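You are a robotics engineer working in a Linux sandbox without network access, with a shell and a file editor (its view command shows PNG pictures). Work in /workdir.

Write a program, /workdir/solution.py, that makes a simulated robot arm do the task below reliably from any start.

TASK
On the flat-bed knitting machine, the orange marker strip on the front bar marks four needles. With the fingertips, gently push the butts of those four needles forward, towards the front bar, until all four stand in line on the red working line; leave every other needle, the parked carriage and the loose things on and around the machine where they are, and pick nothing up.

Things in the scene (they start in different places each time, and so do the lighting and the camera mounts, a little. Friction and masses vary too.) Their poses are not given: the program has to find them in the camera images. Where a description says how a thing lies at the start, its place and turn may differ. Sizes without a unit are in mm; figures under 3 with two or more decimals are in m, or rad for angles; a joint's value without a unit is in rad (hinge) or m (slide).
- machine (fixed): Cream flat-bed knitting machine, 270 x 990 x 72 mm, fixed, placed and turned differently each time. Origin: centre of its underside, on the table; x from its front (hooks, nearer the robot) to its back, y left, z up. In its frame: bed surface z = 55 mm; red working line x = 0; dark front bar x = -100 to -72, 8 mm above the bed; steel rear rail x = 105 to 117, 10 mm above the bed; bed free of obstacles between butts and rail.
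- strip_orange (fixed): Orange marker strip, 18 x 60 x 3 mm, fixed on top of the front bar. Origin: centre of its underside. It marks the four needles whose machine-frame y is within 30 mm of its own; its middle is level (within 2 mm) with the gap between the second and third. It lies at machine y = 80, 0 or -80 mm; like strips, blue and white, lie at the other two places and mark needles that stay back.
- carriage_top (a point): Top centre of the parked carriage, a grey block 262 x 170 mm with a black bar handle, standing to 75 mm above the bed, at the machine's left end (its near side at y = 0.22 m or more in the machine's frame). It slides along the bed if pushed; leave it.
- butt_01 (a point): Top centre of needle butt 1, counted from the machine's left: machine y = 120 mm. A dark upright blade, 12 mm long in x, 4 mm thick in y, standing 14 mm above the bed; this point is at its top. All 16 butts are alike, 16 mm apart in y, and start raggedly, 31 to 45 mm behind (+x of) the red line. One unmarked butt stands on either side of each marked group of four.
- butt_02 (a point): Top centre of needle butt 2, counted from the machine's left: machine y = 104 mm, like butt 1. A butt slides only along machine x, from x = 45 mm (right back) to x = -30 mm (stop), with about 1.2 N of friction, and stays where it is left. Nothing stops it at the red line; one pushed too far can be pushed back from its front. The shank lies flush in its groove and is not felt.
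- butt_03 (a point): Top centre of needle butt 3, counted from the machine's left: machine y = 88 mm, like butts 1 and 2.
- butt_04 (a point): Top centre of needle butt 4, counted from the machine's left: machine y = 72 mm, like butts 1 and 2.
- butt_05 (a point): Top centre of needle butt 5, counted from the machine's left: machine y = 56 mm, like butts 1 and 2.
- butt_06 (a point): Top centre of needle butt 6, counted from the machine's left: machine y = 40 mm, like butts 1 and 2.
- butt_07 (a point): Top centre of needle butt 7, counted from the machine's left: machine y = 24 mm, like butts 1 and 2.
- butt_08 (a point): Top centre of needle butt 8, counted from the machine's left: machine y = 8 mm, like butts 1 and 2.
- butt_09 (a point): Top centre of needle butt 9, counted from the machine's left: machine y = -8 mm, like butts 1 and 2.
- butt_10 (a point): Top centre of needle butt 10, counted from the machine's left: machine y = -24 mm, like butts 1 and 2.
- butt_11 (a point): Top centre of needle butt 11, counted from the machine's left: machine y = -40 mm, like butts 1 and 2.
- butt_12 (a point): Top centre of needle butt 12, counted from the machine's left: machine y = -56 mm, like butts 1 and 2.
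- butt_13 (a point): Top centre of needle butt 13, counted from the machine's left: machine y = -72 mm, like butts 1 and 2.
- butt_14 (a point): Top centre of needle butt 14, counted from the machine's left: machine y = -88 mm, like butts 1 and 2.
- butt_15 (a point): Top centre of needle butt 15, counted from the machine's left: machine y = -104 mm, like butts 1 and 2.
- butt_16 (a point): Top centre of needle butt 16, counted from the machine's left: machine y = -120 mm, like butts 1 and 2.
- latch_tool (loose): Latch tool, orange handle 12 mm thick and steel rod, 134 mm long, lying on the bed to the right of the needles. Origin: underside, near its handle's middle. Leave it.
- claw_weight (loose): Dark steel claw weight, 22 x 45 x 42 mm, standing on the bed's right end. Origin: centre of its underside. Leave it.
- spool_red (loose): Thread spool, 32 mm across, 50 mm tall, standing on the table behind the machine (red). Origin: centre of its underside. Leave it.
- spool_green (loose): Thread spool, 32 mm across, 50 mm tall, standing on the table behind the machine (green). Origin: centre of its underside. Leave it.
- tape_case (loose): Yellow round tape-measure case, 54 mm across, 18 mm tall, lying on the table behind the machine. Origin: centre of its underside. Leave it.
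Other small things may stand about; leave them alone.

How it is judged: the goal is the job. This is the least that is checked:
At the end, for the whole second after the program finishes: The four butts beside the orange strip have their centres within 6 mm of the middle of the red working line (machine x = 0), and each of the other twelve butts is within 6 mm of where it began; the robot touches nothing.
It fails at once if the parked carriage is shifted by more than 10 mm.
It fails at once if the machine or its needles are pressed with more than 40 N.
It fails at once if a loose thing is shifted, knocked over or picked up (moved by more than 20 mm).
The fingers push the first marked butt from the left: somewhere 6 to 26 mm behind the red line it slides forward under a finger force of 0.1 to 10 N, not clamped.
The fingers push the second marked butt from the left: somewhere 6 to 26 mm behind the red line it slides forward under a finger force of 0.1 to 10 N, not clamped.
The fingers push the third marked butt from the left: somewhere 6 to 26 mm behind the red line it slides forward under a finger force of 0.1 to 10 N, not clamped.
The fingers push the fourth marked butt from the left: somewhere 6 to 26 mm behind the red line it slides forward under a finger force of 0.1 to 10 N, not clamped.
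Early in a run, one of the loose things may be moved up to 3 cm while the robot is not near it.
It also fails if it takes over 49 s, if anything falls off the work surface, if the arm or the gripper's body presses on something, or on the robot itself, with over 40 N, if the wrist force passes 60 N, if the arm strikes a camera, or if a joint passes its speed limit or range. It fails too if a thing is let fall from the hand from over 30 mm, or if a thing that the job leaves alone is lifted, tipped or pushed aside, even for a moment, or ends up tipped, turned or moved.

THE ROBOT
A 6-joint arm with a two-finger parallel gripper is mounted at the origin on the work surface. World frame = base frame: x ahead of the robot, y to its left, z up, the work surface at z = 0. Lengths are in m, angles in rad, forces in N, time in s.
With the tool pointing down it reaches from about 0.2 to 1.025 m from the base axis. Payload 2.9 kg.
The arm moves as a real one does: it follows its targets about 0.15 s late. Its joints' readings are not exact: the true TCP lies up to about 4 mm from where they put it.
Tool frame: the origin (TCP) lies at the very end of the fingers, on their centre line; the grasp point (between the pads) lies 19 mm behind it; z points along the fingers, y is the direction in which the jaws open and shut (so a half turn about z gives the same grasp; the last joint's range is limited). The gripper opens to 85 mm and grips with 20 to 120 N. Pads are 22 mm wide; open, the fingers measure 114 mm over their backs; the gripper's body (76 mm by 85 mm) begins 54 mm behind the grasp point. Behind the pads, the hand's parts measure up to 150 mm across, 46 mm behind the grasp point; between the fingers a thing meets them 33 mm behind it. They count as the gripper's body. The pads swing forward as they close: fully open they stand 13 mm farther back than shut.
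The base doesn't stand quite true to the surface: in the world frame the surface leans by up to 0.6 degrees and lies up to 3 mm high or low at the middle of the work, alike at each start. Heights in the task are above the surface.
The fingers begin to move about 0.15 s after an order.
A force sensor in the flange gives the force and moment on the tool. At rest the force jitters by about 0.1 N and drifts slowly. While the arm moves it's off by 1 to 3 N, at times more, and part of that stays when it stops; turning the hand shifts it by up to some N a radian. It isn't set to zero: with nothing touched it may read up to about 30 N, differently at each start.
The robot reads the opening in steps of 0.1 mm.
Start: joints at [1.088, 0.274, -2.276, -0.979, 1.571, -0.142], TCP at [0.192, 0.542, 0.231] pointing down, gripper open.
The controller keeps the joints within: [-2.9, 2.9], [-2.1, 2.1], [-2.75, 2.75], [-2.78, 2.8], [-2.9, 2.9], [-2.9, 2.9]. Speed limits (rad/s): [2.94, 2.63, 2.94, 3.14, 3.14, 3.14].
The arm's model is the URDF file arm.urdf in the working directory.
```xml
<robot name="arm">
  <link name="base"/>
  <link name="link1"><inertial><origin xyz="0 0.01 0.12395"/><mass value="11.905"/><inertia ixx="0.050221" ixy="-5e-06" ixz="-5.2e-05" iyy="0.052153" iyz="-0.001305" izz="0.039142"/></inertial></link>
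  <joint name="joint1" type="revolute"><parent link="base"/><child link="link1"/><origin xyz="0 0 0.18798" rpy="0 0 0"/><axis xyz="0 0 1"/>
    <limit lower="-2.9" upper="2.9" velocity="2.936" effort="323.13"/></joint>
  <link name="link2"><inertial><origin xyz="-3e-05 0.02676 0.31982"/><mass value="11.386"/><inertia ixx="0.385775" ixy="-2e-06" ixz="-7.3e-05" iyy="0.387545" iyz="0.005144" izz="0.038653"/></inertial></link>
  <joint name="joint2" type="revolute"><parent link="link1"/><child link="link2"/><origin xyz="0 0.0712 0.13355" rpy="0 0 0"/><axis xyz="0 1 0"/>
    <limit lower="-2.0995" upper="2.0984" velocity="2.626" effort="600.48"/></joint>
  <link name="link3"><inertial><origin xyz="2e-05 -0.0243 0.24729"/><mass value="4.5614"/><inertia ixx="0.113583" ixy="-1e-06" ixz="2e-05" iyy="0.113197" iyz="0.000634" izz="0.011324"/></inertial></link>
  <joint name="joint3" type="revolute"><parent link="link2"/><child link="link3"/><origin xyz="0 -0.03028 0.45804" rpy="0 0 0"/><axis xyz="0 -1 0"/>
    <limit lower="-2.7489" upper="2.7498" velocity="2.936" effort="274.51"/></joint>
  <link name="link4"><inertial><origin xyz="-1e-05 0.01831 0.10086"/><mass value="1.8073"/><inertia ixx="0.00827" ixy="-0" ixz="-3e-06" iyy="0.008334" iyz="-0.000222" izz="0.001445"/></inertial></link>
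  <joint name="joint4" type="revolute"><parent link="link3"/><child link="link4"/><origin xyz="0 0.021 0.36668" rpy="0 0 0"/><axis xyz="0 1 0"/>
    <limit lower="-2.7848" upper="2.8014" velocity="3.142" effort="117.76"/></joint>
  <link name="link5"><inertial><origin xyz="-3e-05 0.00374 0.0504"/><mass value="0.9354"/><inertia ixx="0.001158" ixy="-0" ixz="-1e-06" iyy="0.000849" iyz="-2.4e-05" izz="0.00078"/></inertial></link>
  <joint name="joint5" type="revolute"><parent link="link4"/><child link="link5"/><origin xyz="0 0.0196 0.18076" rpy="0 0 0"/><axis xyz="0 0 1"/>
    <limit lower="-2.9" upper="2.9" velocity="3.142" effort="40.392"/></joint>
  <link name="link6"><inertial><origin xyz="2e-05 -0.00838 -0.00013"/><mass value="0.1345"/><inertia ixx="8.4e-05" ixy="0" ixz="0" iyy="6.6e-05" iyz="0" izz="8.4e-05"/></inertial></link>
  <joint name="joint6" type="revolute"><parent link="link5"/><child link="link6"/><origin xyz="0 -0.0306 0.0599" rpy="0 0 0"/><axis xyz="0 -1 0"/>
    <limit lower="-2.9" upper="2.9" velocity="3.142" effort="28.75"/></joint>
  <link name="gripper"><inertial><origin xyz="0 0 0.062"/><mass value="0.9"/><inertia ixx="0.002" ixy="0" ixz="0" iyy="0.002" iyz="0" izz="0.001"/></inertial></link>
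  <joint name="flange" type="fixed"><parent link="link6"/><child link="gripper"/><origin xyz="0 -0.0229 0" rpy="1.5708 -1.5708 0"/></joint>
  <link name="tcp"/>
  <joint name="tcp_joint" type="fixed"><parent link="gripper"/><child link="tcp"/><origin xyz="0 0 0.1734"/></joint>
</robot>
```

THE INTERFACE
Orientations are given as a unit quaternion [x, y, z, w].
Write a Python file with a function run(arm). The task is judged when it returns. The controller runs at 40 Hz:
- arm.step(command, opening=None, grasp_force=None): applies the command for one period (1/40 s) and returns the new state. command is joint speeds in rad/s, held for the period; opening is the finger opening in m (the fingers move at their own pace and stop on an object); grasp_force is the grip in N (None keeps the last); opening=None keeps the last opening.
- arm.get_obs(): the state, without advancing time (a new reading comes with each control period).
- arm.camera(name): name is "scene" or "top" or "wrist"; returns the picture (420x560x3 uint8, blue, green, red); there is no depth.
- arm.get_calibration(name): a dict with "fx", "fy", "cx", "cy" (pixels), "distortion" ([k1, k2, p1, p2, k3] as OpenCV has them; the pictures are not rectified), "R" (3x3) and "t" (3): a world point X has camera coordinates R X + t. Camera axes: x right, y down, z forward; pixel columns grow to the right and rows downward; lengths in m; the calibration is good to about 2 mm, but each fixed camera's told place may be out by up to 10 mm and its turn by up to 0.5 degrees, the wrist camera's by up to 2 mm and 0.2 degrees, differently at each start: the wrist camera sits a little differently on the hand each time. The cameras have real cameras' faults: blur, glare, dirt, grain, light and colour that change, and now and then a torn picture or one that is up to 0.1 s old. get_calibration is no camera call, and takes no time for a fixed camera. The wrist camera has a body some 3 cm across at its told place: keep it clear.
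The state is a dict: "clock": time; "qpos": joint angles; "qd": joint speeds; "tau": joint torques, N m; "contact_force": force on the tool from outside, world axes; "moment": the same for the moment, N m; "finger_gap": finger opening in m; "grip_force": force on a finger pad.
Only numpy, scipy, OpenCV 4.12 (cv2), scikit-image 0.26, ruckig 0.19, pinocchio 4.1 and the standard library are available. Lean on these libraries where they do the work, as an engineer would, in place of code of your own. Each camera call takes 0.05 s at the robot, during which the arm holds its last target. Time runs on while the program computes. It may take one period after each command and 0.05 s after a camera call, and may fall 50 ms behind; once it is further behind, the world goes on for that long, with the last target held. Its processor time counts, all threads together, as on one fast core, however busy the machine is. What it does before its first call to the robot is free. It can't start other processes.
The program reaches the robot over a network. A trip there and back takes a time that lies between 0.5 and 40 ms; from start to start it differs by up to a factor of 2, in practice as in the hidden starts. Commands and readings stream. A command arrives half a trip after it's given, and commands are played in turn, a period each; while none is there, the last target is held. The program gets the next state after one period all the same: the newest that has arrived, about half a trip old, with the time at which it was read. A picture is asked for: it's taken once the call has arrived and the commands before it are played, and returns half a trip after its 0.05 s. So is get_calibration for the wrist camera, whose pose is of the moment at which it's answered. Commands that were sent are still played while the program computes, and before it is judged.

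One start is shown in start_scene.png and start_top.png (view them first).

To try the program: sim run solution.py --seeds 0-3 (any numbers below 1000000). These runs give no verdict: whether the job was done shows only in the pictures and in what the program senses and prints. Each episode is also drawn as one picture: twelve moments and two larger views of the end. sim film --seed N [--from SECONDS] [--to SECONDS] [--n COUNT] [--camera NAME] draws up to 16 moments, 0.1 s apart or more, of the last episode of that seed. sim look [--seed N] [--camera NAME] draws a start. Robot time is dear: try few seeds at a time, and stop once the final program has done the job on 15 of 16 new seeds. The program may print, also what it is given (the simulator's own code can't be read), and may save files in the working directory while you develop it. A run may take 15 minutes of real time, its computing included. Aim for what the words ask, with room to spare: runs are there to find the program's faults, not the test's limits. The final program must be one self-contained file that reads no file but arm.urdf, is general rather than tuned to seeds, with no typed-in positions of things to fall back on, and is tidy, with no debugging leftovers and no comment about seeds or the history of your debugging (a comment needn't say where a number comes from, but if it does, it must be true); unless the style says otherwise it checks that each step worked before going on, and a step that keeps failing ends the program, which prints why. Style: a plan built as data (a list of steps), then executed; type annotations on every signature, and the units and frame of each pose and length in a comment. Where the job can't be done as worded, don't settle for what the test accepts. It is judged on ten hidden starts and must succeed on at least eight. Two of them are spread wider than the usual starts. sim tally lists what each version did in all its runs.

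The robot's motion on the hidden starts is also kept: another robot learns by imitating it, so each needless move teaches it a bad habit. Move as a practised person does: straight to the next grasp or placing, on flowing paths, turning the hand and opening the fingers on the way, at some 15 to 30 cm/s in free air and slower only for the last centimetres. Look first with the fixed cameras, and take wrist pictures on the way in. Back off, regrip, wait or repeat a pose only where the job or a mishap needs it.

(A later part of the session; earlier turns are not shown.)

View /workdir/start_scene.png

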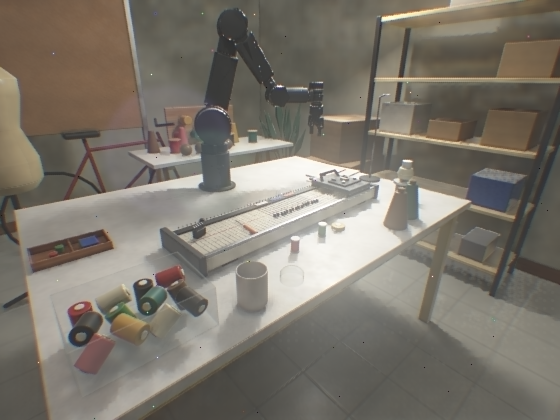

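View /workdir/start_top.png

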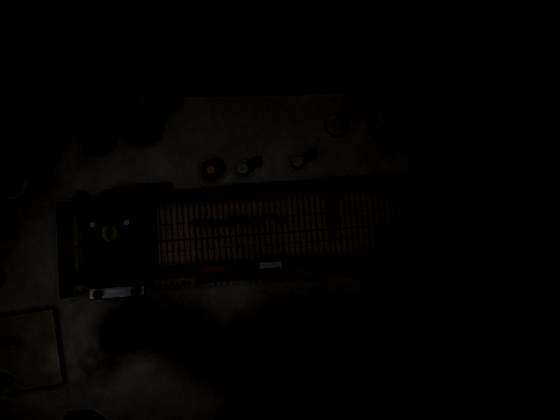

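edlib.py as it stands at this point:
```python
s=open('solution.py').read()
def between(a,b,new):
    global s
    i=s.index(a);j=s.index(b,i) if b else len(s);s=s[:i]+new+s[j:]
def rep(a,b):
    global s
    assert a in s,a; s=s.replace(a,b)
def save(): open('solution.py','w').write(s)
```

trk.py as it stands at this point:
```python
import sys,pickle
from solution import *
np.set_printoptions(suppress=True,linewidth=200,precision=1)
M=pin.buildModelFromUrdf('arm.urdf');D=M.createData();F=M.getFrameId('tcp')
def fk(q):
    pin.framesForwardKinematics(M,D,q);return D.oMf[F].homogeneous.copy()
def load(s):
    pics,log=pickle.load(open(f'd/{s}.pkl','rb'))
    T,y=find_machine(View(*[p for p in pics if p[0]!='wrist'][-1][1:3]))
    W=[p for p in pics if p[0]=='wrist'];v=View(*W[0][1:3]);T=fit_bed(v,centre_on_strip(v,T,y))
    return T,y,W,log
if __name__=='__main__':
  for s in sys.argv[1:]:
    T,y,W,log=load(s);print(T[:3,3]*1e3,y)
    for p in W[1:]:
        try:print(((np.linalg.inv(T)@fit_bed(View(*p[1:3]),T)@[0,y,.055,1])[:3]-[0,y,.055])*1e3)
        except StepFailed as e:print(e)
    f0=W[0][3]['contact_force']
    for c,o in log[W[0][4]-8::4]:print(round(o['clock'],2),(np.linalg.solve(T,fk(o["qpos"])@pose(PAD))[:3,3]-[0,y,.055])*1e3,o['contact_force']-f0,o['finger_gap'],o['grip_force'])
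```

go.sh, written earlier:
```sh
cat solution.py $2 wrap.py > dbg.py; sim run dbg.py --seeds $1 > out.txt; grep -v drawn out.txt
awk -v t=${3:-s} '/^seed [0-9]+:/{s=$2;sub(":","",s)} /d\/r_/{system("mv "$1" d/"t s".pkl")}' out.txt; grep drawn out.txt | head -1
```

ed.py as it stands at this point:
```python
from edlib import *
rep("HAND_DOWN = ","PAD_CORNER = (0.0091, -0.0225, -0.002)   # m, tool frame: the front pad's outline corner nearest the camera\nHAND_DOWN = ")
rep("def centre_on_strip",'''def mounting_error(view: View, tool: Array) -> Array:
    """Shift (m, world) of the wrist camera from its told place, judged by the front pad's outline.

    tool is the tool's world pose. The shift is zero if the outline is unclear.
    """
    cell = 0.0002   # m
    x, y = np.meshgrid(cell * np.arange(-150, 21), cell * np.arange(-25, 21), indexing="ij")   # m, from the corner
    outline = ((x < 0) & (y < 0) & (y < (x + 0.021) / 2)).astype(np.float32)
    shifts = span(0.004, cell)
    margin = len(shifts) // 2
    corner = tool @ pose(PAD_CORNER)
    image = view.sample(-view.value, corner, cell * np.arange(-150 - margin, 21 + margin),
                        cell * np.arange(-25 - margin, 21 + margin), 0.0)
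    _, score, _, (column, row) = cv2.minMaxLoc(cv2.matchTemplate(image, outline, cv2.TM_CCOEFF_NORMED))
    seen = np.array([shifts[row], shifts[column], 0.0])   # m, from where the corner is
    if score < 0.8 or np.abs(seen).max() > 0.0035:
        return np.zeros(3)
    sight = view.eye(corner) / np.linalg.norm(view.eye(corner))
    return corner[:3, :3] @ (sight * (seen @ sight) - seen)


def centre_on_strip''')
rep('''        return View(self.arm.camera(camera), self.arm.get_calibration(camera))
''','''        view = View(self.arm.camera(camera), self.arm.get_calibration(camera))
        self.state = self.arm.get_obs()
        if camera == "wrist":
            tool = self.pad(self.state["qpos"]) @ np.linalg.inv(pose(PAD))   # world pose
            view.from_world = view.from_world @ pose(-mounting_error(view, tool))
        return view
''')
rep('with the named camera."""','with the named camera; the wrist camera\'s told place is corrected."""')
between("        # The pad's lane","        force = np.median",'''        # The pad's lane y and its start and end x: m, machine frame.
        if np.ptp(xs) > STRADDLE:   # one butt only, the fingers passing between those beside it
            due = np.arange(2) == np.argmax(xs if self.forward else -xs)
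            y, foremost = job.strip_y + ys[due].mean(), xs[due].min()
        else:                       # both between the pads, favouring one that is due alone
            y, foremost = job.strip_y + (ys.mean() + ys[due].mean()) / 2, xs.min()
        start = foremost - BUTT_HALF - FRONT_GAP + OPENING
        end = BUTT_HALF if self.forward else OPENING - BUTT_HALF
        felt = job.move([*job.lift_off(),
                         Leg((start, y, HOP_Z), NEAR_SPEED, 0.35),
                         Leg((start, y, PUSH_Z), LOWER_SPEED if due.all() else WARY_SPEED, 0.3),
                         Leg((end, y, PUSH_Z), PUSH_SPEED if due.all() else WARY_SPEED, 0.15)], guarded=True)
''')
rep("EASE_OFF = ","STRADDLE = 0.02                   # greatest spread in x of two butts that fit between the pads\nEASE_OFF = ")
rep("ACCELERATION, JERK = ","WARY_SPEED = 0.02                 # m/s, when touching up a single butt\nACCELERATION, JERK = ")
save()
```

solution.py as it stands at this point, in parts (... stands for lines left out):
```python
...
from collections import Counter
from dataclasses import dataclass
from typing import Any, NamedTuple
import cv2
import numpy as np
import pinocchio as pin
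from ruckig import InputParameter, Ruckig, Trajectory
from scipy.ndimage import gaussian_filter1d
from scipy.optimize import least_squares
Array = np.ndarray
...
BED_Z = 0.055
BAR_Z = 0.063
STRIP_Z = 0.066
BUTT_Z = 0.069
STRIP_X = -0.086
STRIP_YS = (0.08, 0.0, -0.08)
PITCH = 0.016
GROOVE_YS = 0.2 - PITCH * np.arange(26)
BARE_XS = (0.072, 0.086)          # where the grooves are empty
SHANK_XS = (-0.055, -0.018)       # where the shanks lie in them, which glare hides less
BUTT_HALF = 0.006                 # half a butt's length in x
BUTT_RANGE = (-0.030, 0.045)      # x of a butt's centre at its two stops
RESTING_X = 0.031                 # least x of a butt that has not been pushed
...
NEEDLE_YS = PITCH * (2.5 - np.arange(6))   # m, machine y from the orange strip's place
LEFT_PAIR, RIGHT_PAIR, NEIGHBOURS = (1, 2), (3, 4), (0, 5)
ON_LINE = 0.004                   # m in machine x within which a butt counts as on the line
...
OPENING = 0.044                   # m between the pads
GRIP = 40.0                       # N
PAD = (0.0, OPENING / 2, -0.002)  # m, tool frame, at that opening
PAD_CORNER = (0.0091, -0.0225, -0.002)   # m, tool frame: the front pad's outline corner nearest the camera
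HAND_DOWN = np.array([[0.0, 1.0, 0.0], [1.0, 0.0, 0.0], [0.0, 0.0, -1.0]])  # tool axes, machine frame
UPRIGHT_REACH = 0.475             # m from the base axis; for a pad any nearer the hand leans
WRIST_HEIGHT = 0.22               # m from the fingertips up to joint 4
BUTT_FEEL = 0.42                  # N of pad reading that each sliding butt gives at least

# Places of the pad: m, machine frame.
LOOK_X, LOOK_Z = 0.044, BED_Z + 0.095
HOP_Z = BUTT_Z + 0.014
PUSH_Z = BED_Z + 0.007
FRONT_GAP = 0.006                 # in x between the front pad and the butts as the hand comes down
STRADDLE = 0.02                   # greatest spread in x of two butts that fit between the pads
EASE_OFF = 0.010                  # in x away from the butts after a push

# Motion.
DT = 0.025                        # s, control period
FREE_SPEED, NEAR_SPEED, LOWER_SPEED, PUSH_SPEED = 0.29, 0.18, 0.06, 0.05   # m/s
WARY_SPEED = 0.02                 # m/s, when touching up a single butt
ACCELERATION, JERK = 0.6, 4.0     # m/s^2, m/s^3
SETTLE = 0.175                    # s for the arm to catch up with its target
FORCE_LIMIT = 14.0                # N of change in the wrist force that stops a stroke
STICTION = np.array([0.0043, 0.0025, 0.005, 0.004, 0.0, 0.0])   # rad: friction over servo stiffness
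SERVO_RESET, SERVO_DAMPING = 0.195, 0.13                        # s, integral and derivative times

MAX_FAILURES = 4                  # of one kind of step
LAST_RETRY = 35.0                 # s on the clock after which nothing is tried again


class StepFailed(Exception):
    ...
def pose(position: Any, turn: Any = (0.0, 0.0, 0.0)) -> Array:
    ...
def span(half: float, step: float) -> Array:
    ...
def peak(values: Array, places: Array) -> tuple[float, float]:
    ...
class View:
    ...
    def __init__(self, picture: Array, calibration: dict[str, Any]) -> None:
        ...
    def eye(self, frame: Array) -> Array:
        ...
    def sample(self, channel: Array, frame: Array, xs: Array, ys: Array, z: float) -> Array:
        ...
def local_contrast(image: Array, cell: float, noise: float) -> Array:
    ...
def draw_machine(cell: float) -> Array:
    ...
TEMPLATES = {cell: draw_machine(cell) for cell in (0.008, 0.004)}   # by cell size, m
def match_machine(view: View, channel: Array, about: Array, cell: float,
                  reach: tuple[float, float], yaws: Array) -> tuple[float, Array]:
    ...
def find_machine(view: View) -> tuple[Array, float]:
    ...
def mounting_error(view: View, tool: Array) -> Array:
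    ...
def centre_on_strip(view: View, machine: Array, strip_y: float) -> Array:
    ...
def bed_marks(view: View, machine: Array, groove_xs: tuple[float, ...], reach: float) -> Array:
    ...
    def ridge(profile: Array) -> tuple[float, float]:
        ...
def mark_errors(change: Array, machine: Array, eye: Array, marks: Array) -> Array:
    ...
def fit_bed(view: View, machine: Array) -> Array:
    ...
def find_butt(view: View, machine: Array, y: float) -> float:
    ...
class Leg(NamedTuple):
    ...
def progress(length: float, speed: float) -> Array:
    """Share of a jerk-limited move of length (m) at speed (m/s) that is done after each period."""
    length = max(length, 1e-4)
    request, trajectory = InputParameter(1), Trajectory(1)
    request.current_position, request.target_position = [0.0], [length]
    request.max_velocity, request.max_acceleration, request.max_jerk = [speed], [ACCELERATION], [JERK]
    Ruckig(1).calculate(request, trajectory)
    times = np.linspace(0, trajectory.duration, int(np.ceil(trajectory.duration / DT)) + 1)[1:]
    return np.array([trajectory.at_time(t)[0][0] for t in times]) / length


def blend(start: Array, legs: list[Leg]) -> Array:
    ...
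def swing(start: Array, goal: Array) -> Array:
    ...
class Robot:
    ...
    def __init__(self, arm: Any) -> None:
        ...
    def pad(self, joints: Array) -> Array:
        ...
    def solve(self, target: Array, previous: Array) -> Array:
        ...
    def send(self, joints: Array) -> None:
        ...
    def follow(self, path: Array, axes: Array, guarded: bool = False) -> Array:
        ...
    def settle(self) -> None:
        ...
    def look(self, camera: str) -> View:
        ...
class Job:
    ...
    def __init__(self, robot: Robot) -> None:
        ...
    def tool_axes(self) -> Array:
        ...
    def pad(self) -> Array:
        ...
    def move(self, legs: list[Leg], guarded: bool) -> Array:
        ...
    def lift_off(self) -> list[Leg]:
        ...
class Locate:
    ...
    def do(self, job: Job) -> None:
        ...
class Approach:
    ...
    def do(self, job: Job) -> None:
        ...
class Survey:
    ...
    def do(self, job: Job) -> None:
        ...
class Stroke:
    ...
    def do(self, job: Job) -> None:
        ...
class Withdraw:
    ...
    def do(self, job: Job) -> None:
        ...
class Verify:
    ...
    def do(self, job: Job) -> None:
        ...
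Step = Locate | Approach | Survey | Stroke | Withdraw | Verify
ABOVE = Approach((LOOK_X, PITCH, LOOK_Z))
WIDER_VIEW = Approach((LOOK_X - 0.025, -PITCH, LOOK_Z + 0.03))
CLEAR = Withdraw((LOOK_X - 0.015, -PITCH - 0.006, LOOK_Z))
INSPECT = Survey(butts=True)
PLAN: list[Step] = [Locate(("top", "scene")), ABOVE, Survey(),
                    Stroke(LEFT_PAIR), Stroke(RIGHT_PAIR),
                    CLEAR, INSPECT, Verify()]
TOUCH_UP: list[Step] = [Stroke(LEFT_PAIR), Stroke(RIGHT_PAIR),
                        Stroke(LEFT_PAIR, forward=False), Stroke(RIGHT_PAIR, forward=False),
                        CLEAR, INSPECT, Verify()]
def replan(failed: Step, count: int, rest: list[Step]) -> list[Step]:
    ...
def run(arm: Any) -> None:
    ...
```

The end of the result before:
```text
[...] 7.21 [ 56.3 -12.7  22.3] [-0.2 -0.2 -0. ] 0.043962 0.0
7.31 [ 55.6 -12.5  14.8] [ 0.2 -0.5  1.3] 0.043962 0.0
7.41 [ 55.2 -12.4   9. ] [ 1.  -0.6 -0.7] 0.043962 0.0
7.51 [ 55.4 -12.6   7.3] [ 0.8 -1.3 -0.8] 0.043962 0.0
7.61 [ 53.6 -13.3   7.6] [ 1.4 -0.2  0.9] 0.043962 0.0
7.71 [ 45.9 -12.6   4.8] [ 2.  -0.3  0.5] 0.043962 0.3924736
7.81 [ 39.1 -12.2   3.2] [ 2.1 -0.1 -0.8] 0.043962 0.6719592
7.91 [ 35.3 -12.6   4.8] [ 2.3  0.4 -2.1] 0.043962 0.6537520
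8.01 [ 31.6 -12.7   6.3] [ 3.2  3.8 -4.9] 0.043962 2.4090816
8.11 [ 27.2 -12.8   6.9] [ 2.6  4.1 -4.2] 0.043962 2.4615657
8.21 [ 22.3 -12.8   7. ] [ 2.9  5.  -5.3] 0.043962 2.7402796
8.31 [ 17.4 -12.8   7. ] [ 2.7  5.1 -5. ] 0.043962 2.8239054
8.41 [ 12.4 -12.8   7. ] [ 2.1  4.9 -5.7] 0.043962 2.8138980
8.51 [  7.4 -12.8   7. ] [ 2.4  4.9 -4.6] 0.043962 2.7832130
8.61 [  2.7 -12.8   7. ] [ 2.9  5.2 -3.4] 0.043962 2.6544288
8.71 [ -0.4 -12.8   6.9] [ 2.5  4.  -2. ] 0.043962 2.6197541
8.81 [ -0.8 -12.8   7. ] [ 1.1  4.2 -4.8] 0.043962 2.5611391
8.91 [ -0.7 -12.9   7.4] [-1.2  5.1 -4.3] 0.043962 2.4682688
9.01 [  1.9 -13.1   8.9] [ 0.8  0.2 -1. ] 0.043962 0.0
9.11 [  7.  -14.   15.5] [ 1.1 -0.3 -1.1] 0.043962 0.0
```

```bash
cd /workdir; cat > ed.py <<'E'
from edlib import *
rep("[0.0043, 0.0025, 0.005, 0.004,","[0.0043, 0.003, 0.0038, 0.004,")
rep("    request.max_velocity, request.max_acceleration, request.max_jerk = [speed], [ACCELERATION], [JERK]\n","    request.max_velocity, request.max_jerk = [speed], [JERK]\n    request.max_acceleration = [min(ACCELERATION, speed / RAMP)]\n")
rep("SETTLE = ","RAMP = 0.3                        # s, least time taken to reach a speed\nSETTLE = ")
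rep("WARY_SPEED, 0.15)","WARY_SPEED, 0.25)");rep("WARY_SPEED, 0.3)","WARY_SPEED, 0.35)")
save()
E
python3 ed.py; cat > zr.py <<'E'
from trk import *
for s in sys.argv[1:]:
    T,y,W,log=load(s);T[:3,3]+=mounting_error(View(*W[0][1:3]),fk(W[0][3]['qpos']))
    L=log[W[0][4]:W[1][4]];P=np.array([(np.linalg.solve(T,fk(o['qpos'])@pose(PAD))[:3,3]-[0,y,.055])*1e3 for c,o in L]);g=np.array([o['grip_force'] for c,o in L]);m=g>.3
    e=P[m,1]-16*np.sign(P[m,1]);A=np.array([fk(o['qpos'])[:3,3] for c,o in log]);t=np.array([o['clock'] for c,o in log])
    print(s,T[:2,3]*1e3,y,'zmin %.1f zpush max %.1f  y %.1f..%.1f  padF %.2f vmax %.2f'%(P[:,2].min(),P[m,2].max(),e.min(),e.max(),g.max(),(np.linalg.norm(A[8:]-A[:-8],axis=1)/(t[8:]-t[:-8])).max()))
E
t(){ (cat f1.py; echo "$2") > f2.py; echo "== $2"; sh go.sh $1 f2.py $3 | grep -v "run$\|d/r_\|drawn"; }
t 40 "SP=(0,.0075,0)" f; t 41 "SP=(0,.003,0)" f; t 41 "SP=(0,-.003,0)" h; python3 zr.py f41 h41 s1 s11 s37 s22
```

```text
== SP=(0,.0075,0)
seed 40: ran (18.58 s, 0.07 s of it while the program computed)
  peaks (forces smoothed over 0.04 s; joint_speed as a share of its limit): {'wrist_N': 3.88, 'joint_speed': 0.19}
  printed:
    Stroke failed: the pad felt 0.65 N, too little for 2 butt(s).
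    Done: marked butts at [-0.1 -0.9 -0.8 -0.8] mm, neighbours at [40.9 36.5] mm.
== SP=(0,.003,0)
seed 41: ran (11.52 s, 0.07 s of it while the program computed)
  peaks (forces smoothed over 0.04 s; joint_speed as a share of its limit): {'wrist_N': 3.7, 'joint_speed': 0.24}
  printed:
    Done: marked butts at [0.9 1.1 0.8 1. ] mm, neighbours at [40.  41.6] mm.
== SP=(0,-.003,0)
seed 41: ran (11.52 s, 0.07 s of it while the program computed)
  peaks (forces smoothed over 0.04 s; joint_speed as a share of its limit): {'wrist_N': 3.7, 'joint_speed': 0.24}
  printed:
    Done: marked butts at [0.9 0.9 0.7 0.7] mm, neighbours at [39.9 41.5] mm.
f41 [593.1  52. ] -0.08 zmin 4.0 zpush max 7.7  y 2.8..3.4  padF 1.35 vmax 0.30
h41 [593.1  52. ] -0.08 zmin 4.0 zpush max 7.4  y -3.2..-2.5  padF 1.35 vmax 0.30
s1 [522.  14.] 0.0 zmin 4.9 zpush max 9.4  y -0.9..-0.2  padF 1.37 vmax 0.29
s11 [481.  -87.5] -0.08 zmin 4.4 zpush max 8.4  y -1.5..-0.5  padF 1.42 vmax 0.30
s37 [615.   40.9] 0.0 zmin 2.7 zpush max 7.4  y -1.6..0.3  padF 1.43 vmax 0.30
s22 [531.8  -2.1] 0.0 zmin 4.8 zpush max 8.9  y -0.6..0.3  padF 1.37 vmax 0.29
```

```bash
cd /workdir; sed -i 's/^PUSH_Z = BED_Z + 0.007$/PUSH_Z = BED_Z + 0.0075/' solution.py; sed -n 1,80p solution.py; sed -n '/-- the plan/,$p' solution.py; awk 'length>120' solution.py; sim run solution.py --seeds 5000-5005
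```

```text
"""Push the four needles at the orange strip forward to the red working line.

The hand points down with its jaws half open along the needles. The flat inner face of the
rear pad spans two butts, so two strokes do the job; the front finger runs ahead in free air.

Units: m, rad, s, N. Poses are 4x4 matrices. Frames:
  world    the robot's base.
  machine  origin at the centre of its underside, x to its back, y to its left, z up.
  tool     origin at the TCP, z along the fingers, y along the jaws, x to the wrist camera.
Paths are given for "the pad": the middle of the lower edge of the rear pad's inner face.
"""
from collections import Counter
from dataclasses import dataclass
from typing import Any, NamedTuple

import cv2
import numpy as np
import pinocchio as pin
from ruckig import InputParameter, Ruckig, Trajectory
from scipy.ndimage import gaussian_filter1d
from scipy.optimize import least_squares

Array = np.ndarray

# The machine: m, machine frame.
BED_Z = 0.055
BAR_Z = 0.063
STRIP_Z = 0.066
BUTT_Z = 0.069
STRIP_X = -0.086
STRIP_YS = (0.08, 0.0, -0.08)
PITCH = 0.016
GROOVE_YS = 0.2 - PITCH * np.arange(26)
BARE_XS = (0.072, 0.086)          # where the grooves are empty
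SHANK_XS = (-0.055, -0.018)       # where the shanks lie in them, which glare hides less
BUTT_HALF = 0.006                 # half a butt's length in x
BUTT_RANGE = (-0.030, 0.045)      # x of a butt's centre at its two stops
RESTING_X = 0.031                 # least x of a butt that has not been pushed

# The needles of interest, from the left: a neighbour, the marked four, the other neighbour.
NEEDLE_YS = PITCH * (2.5 - np.arange(6))   # m, machine y from the orange strip's place
LEFT_PAIR, RIGHT_PAIR, NEIGHBOURS = (1, 2), (3, 4), (0, 5)
ON_LINE = 0.004                   # m in machine x within which a butt counts as on the line

# The hand.
OPENING = 0.044                   # m between the pads
GRIP = 40.0                       # N
PAD = (0.0, OPENING / 2, -0.002)  # m, tool frame, at that opening
PAD_CORNER = (0.0091, -0.0225, -0.002)   # m, tool frame: the front pad's outline corner nearest the camera
HAND_DOWN = np.array([[0.0, 1.0, 0.0], [1.0, 0.0, 0.0], [0.0, 0.0, -1.0]])  # tool axes, machine frame
UPRIGHT_REACH = 0.475             # m from the base axis; for a pad any nearer the hand leans
WRIST_HEIGHT = 0.22               # m from the fingertips up to joint 4
BUTT_FEEL = 0.42                  # N of pad reading that each sliding butt gives at least

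# Places of the pad: m, machine frame.
LOOK_X, LOOK_Z = 0.044, BED_Z + 0.095
HOP_Z = BUTT_Z + 0.014
PUSH_Z = BED_Z + 0.0075
FRONT_GAP = 0.006                 # in x between the front pad and the butts as the hand comes down
STRADDLE = 0.02                   # greatest spread in x of two butts that fit between the pads
EASE_OFF = 0.010                  # in x away from the butts after a push

# Motion.
DT = 0.025                        # s, control period
FREE_SPEED, NEAR_SPEED, LOWER_SPEED, PUSH_SPEED = 0.29, 0.18, 0.06, 0.05   # m/s
WARY_SPEED = 0.02                 # m/s, when touching up a single butt
ACCELERATION, JERK = 0.6, 4.0     # m/s^2, m/s^3
RAMP = 0.3                        # s, least time taken to reach a speed
SETTLE = 0.175                    # s for the arm to catch up with its target
FORCE_LIMIT = 14.0                # N of change in the wrist force that stops a stroke
STICTION = np.array([0.0043, 0.003, 0.0038, 0.004, 0.0, 0.0])   # rad: friction over servo stiffness
SERVO_RESET, SERVO_DAMPING = 0.195, 0.13                        # s, integral and derivative times

MAX_FAILURES = 4                  # of one kind of step
LAST_RETRY = 35.0                 # s on the clock after which nothing is tried again


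class StepFailed(Exception):
    """A step did not do what it should; the message says why."""

# ---------------------------------------------------------------- the plan

class Job:
    """The robot and what the steps have learnt about the scene."""

    machine: Array   # world pose
    strip_y: float   # m, machine frame

    def __init__(self, robot: Robot) -> None:
        self.robot = robot
        self.butts = np.full(len(NEEDLE_YS), RESTING_X)   # m, machine x; until inspected, the least possible

    def tool_axes(self) -> Array:
        """Tool axes (world): square to the machine, leaning only if the elbow cannot fold enough."""
        nearest = min(np.hypot(*(self.machine @ (0, self.strip_y + y, 0, 1))[:2]) for y in (PITCH, -PITCH))
        lean = max(0.0, UPRIGHT_REACH - nearest) / WRIST_HEIGHT   # rad
        return self.machine[:3, :3] @ pin.exp3(np.array([0, lean, 0])) @ HAND_DOWN

    def pad(self) -> Array:
        """Where the pad has been sent: m, machine frame."""
        return np.linalg.solve(self.machine, self.robot.pad(self.robot.joints))[:3, 3]

    def move(self, legs: list[Leg], guarded: bool) -> Array:
        """Take the pad along the legs; returns its force readings (N), one a period."""
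        path = blend(self.pad(), legs) @ self.machine[:3, :3].T + self.machine[:3, 3]
        return self.robot.follow(path, self.tool_axes(), guarded)

    def lift_off(self) -> list[Leg]:
        """Legs that ease the pads off the butts and above them; none if they are up already."""
        x, y, z = self.pad()
        if z > HOP_Z:
            return []
        x += EASE_OFF if x < OPENING / 2 else -EASE_OFF / 2
        return [Leg((x, y, z + 0.005), NEAR_SPEED), Leg((x, y, max(HOP_Z, z + 0.005)), NEAR_SPEED, 0.325)]


@dataclass(frozen=True)
class Locate:
    """Find the machine and the orange strip with the first fixed camera that shows them clearly."""
    cameras: tuple[str, ...]

    def do(self, job: Job) -> None:
        reasons = []
        for camera in self.cameras:
            try:
                job.machine, job.strip_y = find_machine(job.robot.look(camera))
                return
            except StepFailed as failure:
                reasons.append(f"{camera}: {failure}")
        raise StepFailed("; ".join(reasons))


@dataclass(frozen=True)
class Approach:
    """Swing to above the marked needles, setting the jaws on the way."""
    place: tuple[float, float, float]   # the pad: m, machine frame, y from the strip's place

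    def do(self, job: Job) -> None:
        robot = job.robot
        x, y, z = self.place
        goal = (job.machine @ (x, job.strip_y + y, z, 1))[:3]   # m, world
        robot.follow(swing(robot.pad(robot.joints)[:3, 3], goal), job.tool_axes())
        robot.settle()
        if np.linalg.norm(robot.pad(robot.state["qpos"])[:3, 3] - goal) > 0.015:
            raise StepFailed("the hand did not arrive above the needles")


@dataclass(frozen=True)
class Survey:
    """Fix the machine's pose from a wrist picture and, if asked, measure the butts' places."""
    butts: bool = False

    def do(self, job: Job) -> None:
        view = job.robot.look("wrist")
        rough = centre_on_strip(view, job.machine, job.strip_y)
        machine = fit_bed(view, rough)
        mismatch = np.linalg.norm((centre_on_strip(view, machine, job.strip_y) - machine)[:3, 3])   # m
        if mismatch > 0.005:
            raise StepFailed(f"the strip and the bed's markings disagree by {1000 * mismatch:.0f} mm")
        job.machine = machine
        if self.butts:
            job.butts = np.array([find_butt(view, machine, job.strip_y + y) for y in NEEDLE_YS])


@dataclass(frozen=True)
class Stroke:
    """Come down astride a pair of butts and slide them to the line, unless they are there already."""
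    pair: tuple[int, int]   # indices into NEEDLE_YS
    forward: bool = True    # False: bring back, with the front pad, butts that went too far

    def do(self, job: Job) -> None:
        xs, ys = job.butts[list(self.pair)], NEEDLE_YS[list(self.pair)]
        due = xs > ON_LINE if self.forward else xs < -ON_LINE
        if not due.any():
            return
        # The pad's lane y and its start and end x: m, machine frame.
        if np.ptp(xs) > STRADDLE:   # one butt only, the fingers passing between those beside it
            due = np.arange(2) == np.argmax(xs if self.forward else -xs)
            y, foremost = job.strip_y + ys[due].mean(), xs[due].min()
        else:                       # both between the pads, favouring one that is due alone
            y, foremost = job.strip_y + (ys.mean() + ys[due].mean()) / 2, xs.min()
        start = foremost - BUTT_HALF - FRONT_GAP + OPENING
        end = BUTT_HALF if self.forward else OPENING - BUTT_HALF
        felt = job.move([*job.lift_off(),
                         Leg((start, y, HOP_Z), NEAR_SPEED, 0.35),
                         Leg((start, y, PUSH_Z), LOWER_SPEED if due.all() else WARY_SPEED, 0.35),
                         Leg((end, y, PUSH_Z), PUSH_SPEED if due.all() else WARY_SPEED, 0.25)], guarded=True)
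        force = np.median(felt[-6:])                    # N, near the stroke's end
        sliding = np.sum(due & (np.abs(xs) > 0.02))     # butts that must be under way by then
        if force < BUTT_FEEL * sliding:
            raise StepFailed(f"the pad felt {force:.2f} N, too little for {sliding} butt(s)")


@dataclass(frozen=True)
class Withdraw:
    """Lift the hand clear, to where the wrist camera sees the marked needles and their neighbours."""
    place: tuple[float, float, float]   # the pad: m, machine frame, y from the strip's place

    def do(self, job: Job) -> None:
        x, y, z = self.place
        job.move([*job.lift_off(), Leg((x, job.strip_y + y, z), NEAR_SPEED, 0.4)], guarded=False)
        job.robot.settle()
        if job.robot.state["grip_force"] > BUTT_FEEL:
            raise StepFailed("the fingers still touch something")


@dataclass(frozen=True)
class Verify:
    """Check in the last survey that the marked butts stand on the line and their neighbours back."""

    def do(self, job: Job) -> None:
        marked, beside = job.butts[[*LEFT_PAIR, *RIGHT_PAIR]], job.butts[list(NEIGHBOURS)]
        seen = f"marked butts at {np.round(1000 * marked, 1)} mm, neighbours at {np.round(1000 * beside, 1)} mm"
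        if np.abs(marked).max() > ON_LINE or beside.min() < RESTING_X - ON_LINE:
            raise StepFailed(seen)
        print(f"Done: {seen}.")


Step = Locate | Approach | Survey | Stroke | Withdraw | Verify

ABOVE = Approach((LOOK_X, PITCH, LOOK_Z))
WIDER_VIEW = Approach((LOOK_X - 0.025, -PITCH, LOOK_Z + 0.03))
CLEAR = Withdraw((LOOK_X - 0.015, -PITCH - 0.006, LOOK_Z))
INSPECT = Survey(butts=True)
PLAN: list[Step] = [Locate(("top", "scene")), ABOVE, Survey(),
                    Stroke(LEFT_PAIR), Stroke(RIGHT_PAIR),
                    CLEAR, INSPECT, Verify()]
TOUCH_UP: list[Step] = [Stroke(LEFT_PAIR), Stroke(RIGHT_PAIR),
                        Stroke(LEFT_PAIR, forward=False), Stroke(RIGHT_PAIR, forward=False),
                        CLEAR, INSPECT, Verify()]


def replan(failed: Step, count: int, rest: list[Step]) -> list[Step]:
    """The steps to take after the count-th failure of a kind of step."""
    if isinstance(failed, Stroke):
        return [CLEAR, INSPECT, *TOUCH_UP]
    if isinstance(failed, Verify):
        return [INSPECT, *TOUCH_UP]
    if isinstance(failed, Survey) and count == 2:   # glare or dirt may be in the way
        return [WIDER_VIEW, failed, *rest]
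    if isinstance(failed, Survey) and count == 3:   # the first fixed camera may have misled
        return [Locate(("scene", "top")), ABOVE, failed, *rest]
    return [failed, *rest]


def run(arm: Any) -> None:
    """Execute the plan, replanning after a failed step and giving up on one that keeps failing."""
    cv2.setNumThreads(1)
    job = Job(Robot(arm))
    steps = list(PLAN)
    failures: Counter[str] = Counter()
    while steps:
        step = steps.pop(0)
        name = type(step).__name__
        try:
            step.do(job)
        except StepFailed as failure:
            failures[name] += 1
            print(f"{name} failed: {failure}.")
            if failures[name] >= MAX_FAILURES or job.robot.state["clock"] > LAST_RETRY:
                print(f"Giving up: {name} has failed {failures[name]} time(s).")
                if isinstance(step, Stroke) and job.lift_off():
                    job.move(job.lift_off(), guarded=False)
                return
            steps = replan(step, failures[name], steps)
seed 5000: ran (11.56 s, 0.07 s of it while the program computed)
  peaks (forces smoothed over 0.04 s; joint_speed as a share of its limit): {'wrist_N': 3.76, 'joint_speed': 0.25}
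  printed:
    Done: marked butts at [-1.4 -1.3 -1.2 -1.3] mm, neighbours at [40.1 44.1] mm.
seed 5001: ran (10.73 s, 0.07 s of it while the program computed)
  peaks (forces smoothed over 0.04 s; joint_speed as a share of its limit): {'wrist_N': 4.02, 'joint_speed': 0.29}
  printed:
    Done: marked butts at [-1.5 -1.3 -1.6 -1.5] mm, neighbours at [44.6 43.8] mm.
seed 5002: ran (11.17 s, 0.07 s of it while the program computed)
  peaks (forces smoothed over 0.04 s; joint_speed as a share of its limit): {'wrist_N': 3.6, 'joint_speed': 0.2}
  printed:
    Done: marked butts at [0.1 0.4 0.4 0.1] mm, neighbours at [43.1 41.5] mm.
seed 5003: ran (10.97 s, 0.07 s of it while the program computed)
  peaks (forces smoothed over 0.04 s; joint_speed as a share of its limit): {'wrist_N': 3.87, 'joint_speed': 0.23}
  printed:
    Done: marked butts at [-0.8 -0.8 -1.  -1.1] mm, neighbours at [40.1 35.5] mm.
seed 5004: ran (11.53 s, 0.06 s of it while the program computed)
  peaks (forces smoothed over 0.04 s; joint_speed as a share of its limit): {'wrist_N': 3.79, 'joint_speed': 0.25}
  printed:
    Done: marked butts at [-0.7 -0.7 -0.7 -0.6] mm, neighbours at [39.8 44. ] mm.
seed 5005: ran (10.92 s, 0.06 s of it while the program computed)
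  peaks (forces smoothed over 0.04 s; joint_speed as a share of its limit): {'wrist_N': 3.86, 'joint_speed': 0.25}
  printed:
    Done: marked butts at [-1.  -0.7 -1.1 -0.9] mm, neighbours at [40.5 32.7] mm.
seed 5000 drawn, picture: /workdir/pics/film_33_5000.png
seed 5001 drawn, picture: /workdir/pics/film_33_5001.png
seed 5002 drawn, picture: /workdir/pics/film_33_5002.png
seed 5003 drawn, picture: /workdir/pics/film_33_5003.png
seed 5004 drawn, picture: /workdir/pics/film_33_5004.png
seed 5005 drawn, picture: /workdir/pics/film_33_5005.png
6 run
```

```bash
cd /workdir; sim run solution.py --seeds 5006-5015 | grep -v "drawn\|printed"; python3 -c "
import cv2,glob,numpy as np
o=[]
for s in range(5000,5016):
    i=cv2.imread(sorted(glob.glob(f'pics/film_*_{s}.png'))[-1])[675:1125,:600];i=cv2.resize(i,(480,360));cv2.putText(i,str(s),(400,20),0,.7,(0,0,255),2);o.append(i)
cv2.imwrite('m.png',np.vstack([np.hstack(o[k*4:k*4+4]) for k in range(4)]))"; cp pics/film_*_5010.png m2.png; sim tally
```

View /workdir/m.png

View /workdir/m2.png

```text
seed 5006: ran (11.23 s, 0.07 s of it while the program computed)
  peaks (forces smoothed over 0.04 s; joint_speed as a share of its limit): {'wrist_N': 4.06, 'joint_speed': 0.22}
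    Done: marked butts at [-0.  -0.  -0.1 -0. ] mm, neighbours at [43.6 37.6] mm.
seed 5007: ran (12.0 s, 0.07 s of it while the program computed)
  peaks (forces smoothed over 0.04 s; joint_speed as a share of its limit): {'wrist_N': 4.12, 'joint_speed': 0.22}
    Survey failed: the bed's markings do not fit (8 line and 6 groove points).
    Done: marked butts at [ 0.1 -0.  -0.1 -0.1] mm, neighbours at [37.  37.3] mm.
seed 5008: ran (11.14 s, 0.06 s of it while the program computed)
  peaks (forces smoothed over 0.04 s; joint_speed as a share of its limit): {'wrist_N': 3.84, 'joint_speed': 0.24}
    Done: marked butts at [1.  0.9 0.7 0.8] mm, neighbours at [32.4 38.1] mm.
seed 5009: ran (11.65 s, 0.06 s of it while the program computed)
  peaks (forces smoothed over 0.04 s; joint_speed as a share of its limit): {'wrist_N': 3.83, 'joint_speed': 0.21}
    Done: marked butts at [-1.1 -0.9 -1.1 -0.9] mm, neighbours at [38.5 40.6] mm.
seed 5010: ran (11.73 s, 0.06 s of it while the program computed)
  peaks (forces smoothed over 0.04 s; joint_speed as a share of its limit): {'wrist_N': 3.96, 'joint_speed': 0.18}
    Done: marked butts at [0.5 0.6 0.5 0.3] mm, neighbours at [41.7 36.2] mm.
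seed 5011: ran (11.3 s, 0.06 s of it while the program computed)
  peaks (forces smoothed over 0.04 s; joint_speed as a share of its limit): {'wrist_N': 3.78, 'joint_speed': 0.21}
    Done: marked butts at [-0.9 -1.  -0.9 -1. ] mm, neighbours at [45.2 38.2] mm.
seed 5012: ran (11.71 s, 0.07 s of it while the program computed)
  peaks (forces smoothed over 0.04 s; joint_speed as a share of its limit): {'wrist_N': 3.69, 'joint_speed': 0.24}
    Done: marked butts at [-0.2 -0.2 -0.4 -0.4] mm, neighbours at [36.8 35.4] mm.
seed 5013: ran (11.35 s, 0.07 s of it while the program computed)
  peaks (forces smoothed over 0.04 s; joint_speed as a share of its limit): {'wrist_N': 3.73, 'joint_speed': 0.2}
    Done: marked butts at [0.3 0.3 0.3 0.4] mm, neighbours at [44.4 41.3] mm.
seed 5014: ran (11.02 s, 0.07 s of it while the program computed)
  peaks (forces smoothed over 0.04 s; joint_speed as a share of its limit): {'wrist_N': 3.73, 'joint_speed': 0.23}
    Done: marked butts at [0.5 0.5 0.5 0.5] mm, neighbours at [42.3 41.7] mm.
seed 5015: ran (11.19 s, 0.06 s of it while the program computed)
  peaks (forces smoothed over 0.04 s; joint_speed as a share of its limit): {'wrist_N': 3.64, 'joint_speed': 0.22}
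    Done: marked butts at [0.5 0.8 0.5 0.8] mm, neighbours at [37.6 36.6] mm.
10 run
versions 1-2: 7 runs
version 3, dbg.py: 3 runs, on seeds 1,11,28; peak wrist force 4 N, highest fall 0 mm, largest shift of a thing to be left alone 0 mm
version 4, dbg.py: 3 runs, on seeds 1,11,32; peak wrist force 4 N, highest fall 0 mm, largest shift of a thing to be left alone 0 mm
version 5, dbg.py: 6 runs, on seeds 2-3,22,28,37-38; peak wrist force 17 N, highest fall 0 mm, largest shift of a thing to be left alone 0 mm
version 6, tear.py: 1 runs, on seeds 0; peak wrist force 0 N, highest fall 0 mm, largest shift of a thing to be left alone 0 mm
version 7, dbg.py: 1 runs, on seeds 40; peak wrist force 53 N, highest fall 0 mm, largest shift of a thing to be left alone 0 mm
version 8, dbg.py: 1 runs, on seeds 41; peak wrist force 7 N, highest fall 0 mm, largest shift of a thing to be left alone 0 mm
version 9, dbg.py: 1 runs, on seeds 42; peak wrist force 4 N, highest fall 0 mm, largest shift of a thing to be left alone 0 mm
version 10, dbg.py: 1 runs, on seeds 29; peak wrist force 4 N, highest fall 0 mm, largest shift of a thing to be left alone 0 mm
version 11, dbg.py: 1 runs, on seeds 40; peak wrist force 4 N, highest fall 0 mm, largest shift of a thing to be left alone 0 mm
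version 12, dbg.py: 1 runs, on seeds 41; peak wrist force 4 N, highest fall 0 mm, largest shift of a thing to be left alone 0 mm
version 13, dbg.py: 1 runs, on seeds 41; peak wrist force 4 N, highest fall 0 mm, largest shift of a thing to be left alone 0 mm
version 14, solution.py as it stands: 16 runs, on seeds 5000-5015; peak wrist force 4 N, highest fall 0 mm, largest shift of a thing to be left alone 0 mm
```

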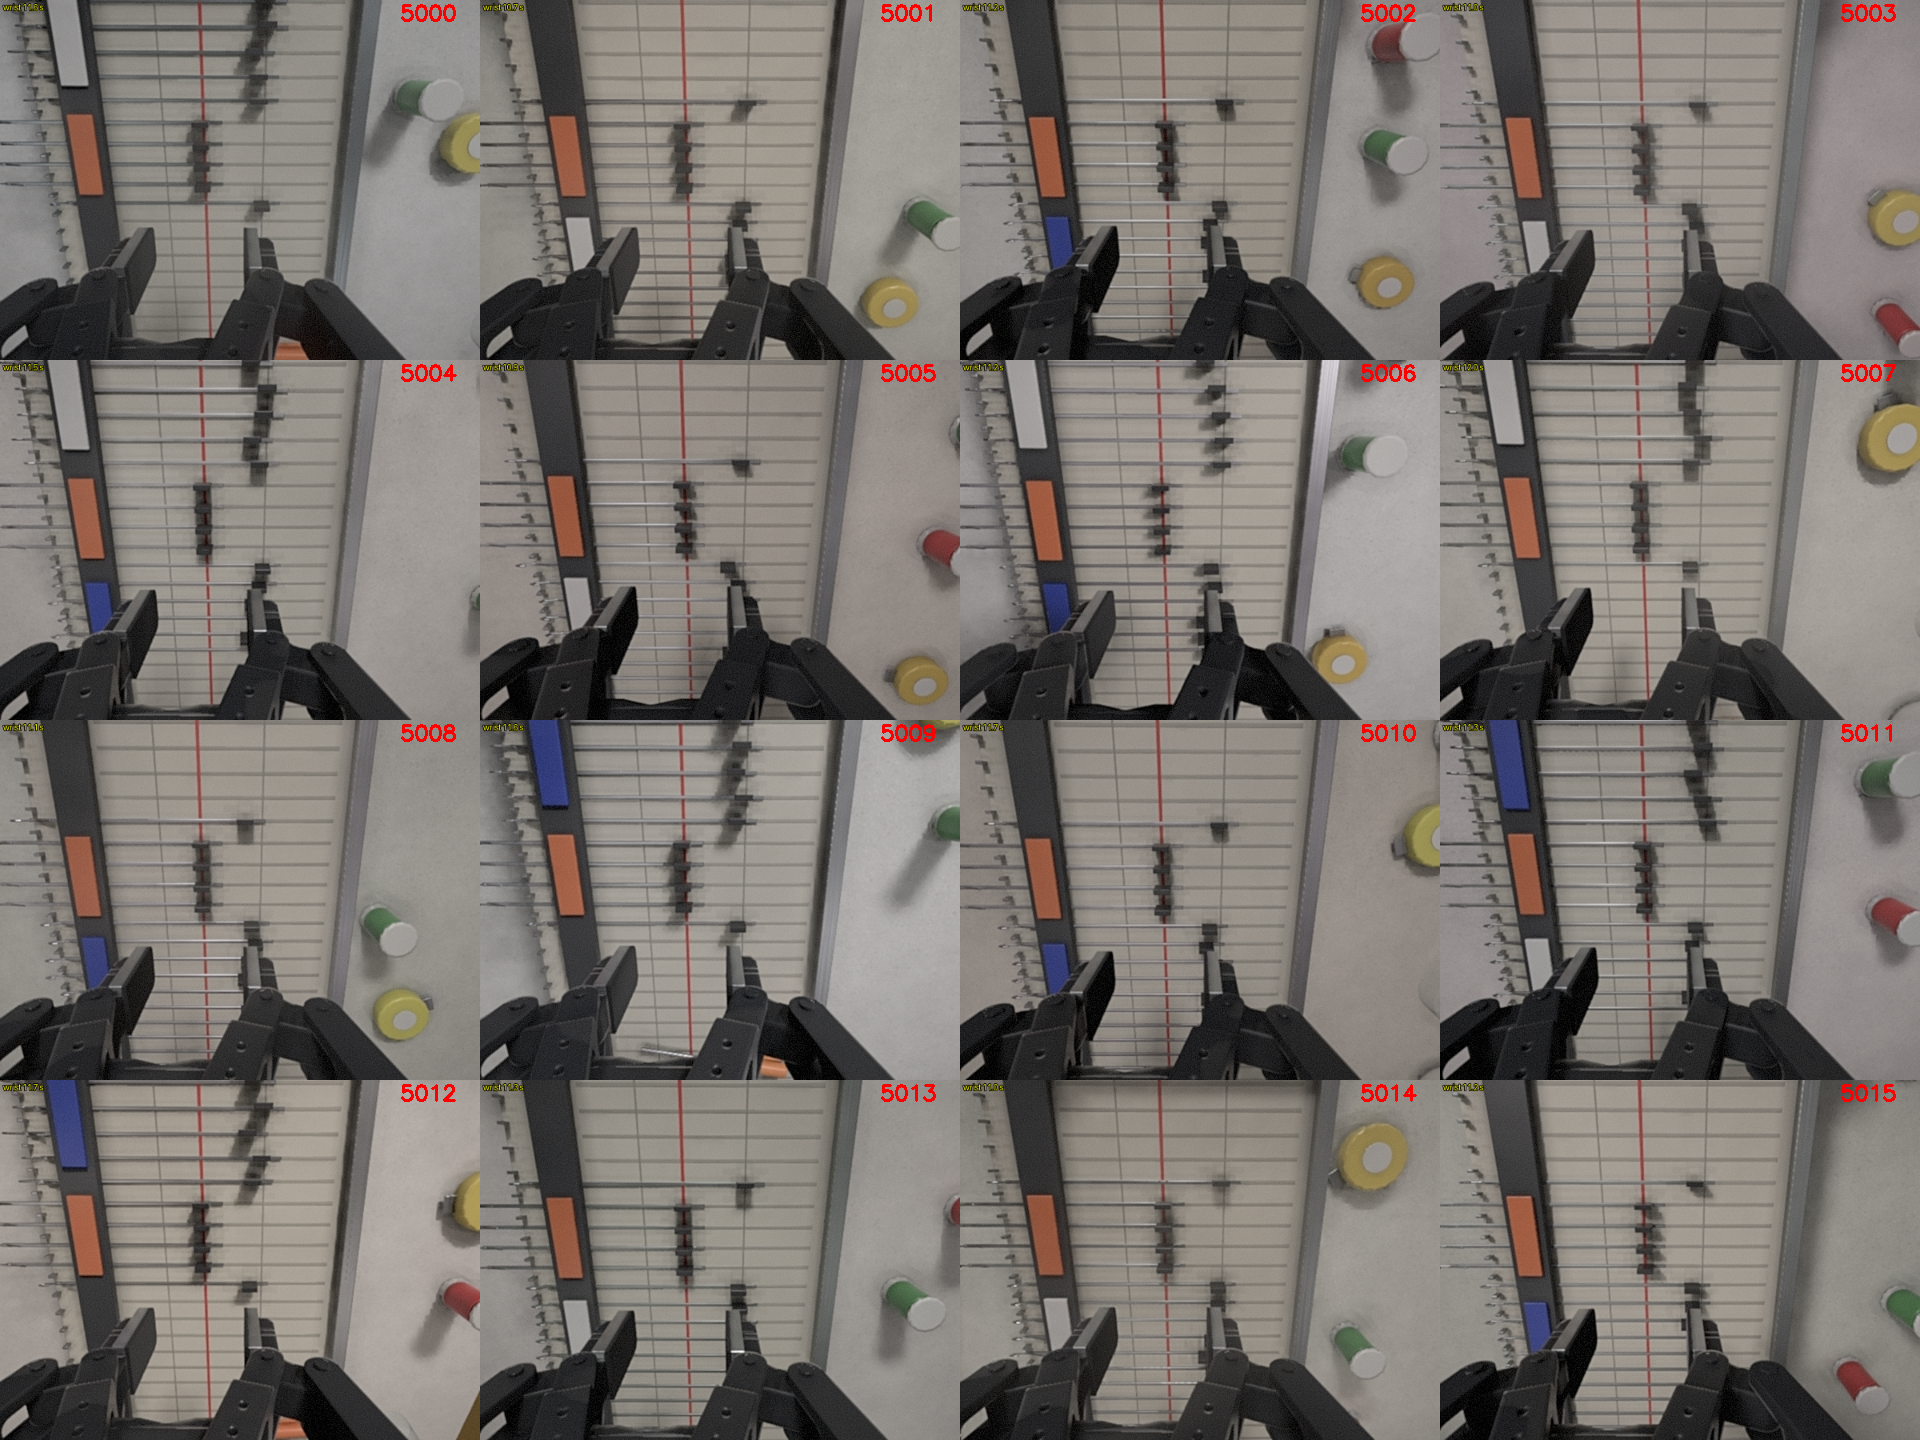

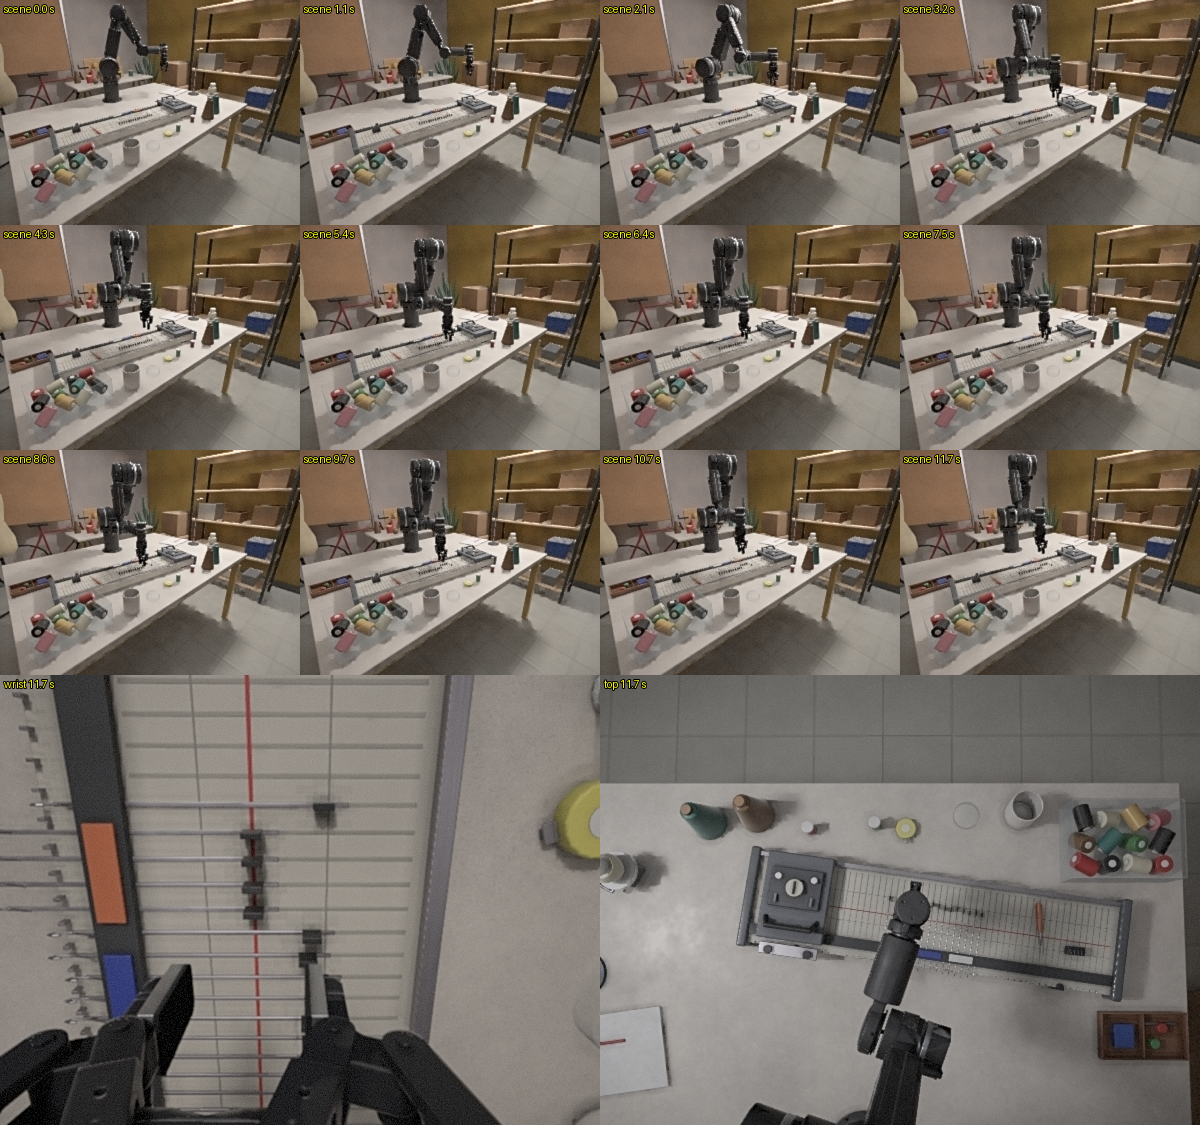

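```bash
cd /workdir; mkdir -p scratch; for f in *.py; do [ $f = solution.py ] || mv $f scratch/; done; mv go.sh out.txt m.png m2.png d tops scs scratch/; ls; sim tally | tail -1
```

```text
arm.urdf
pics
scratch
solution.py
start_scene.png
start_top.png
version 14, solution.py as it stands: 16 runs, on seeds 5000-5015; peak wrist force 4 N, highest fall 0 mm, largest shift of a thing to be left alone 0 mm
```

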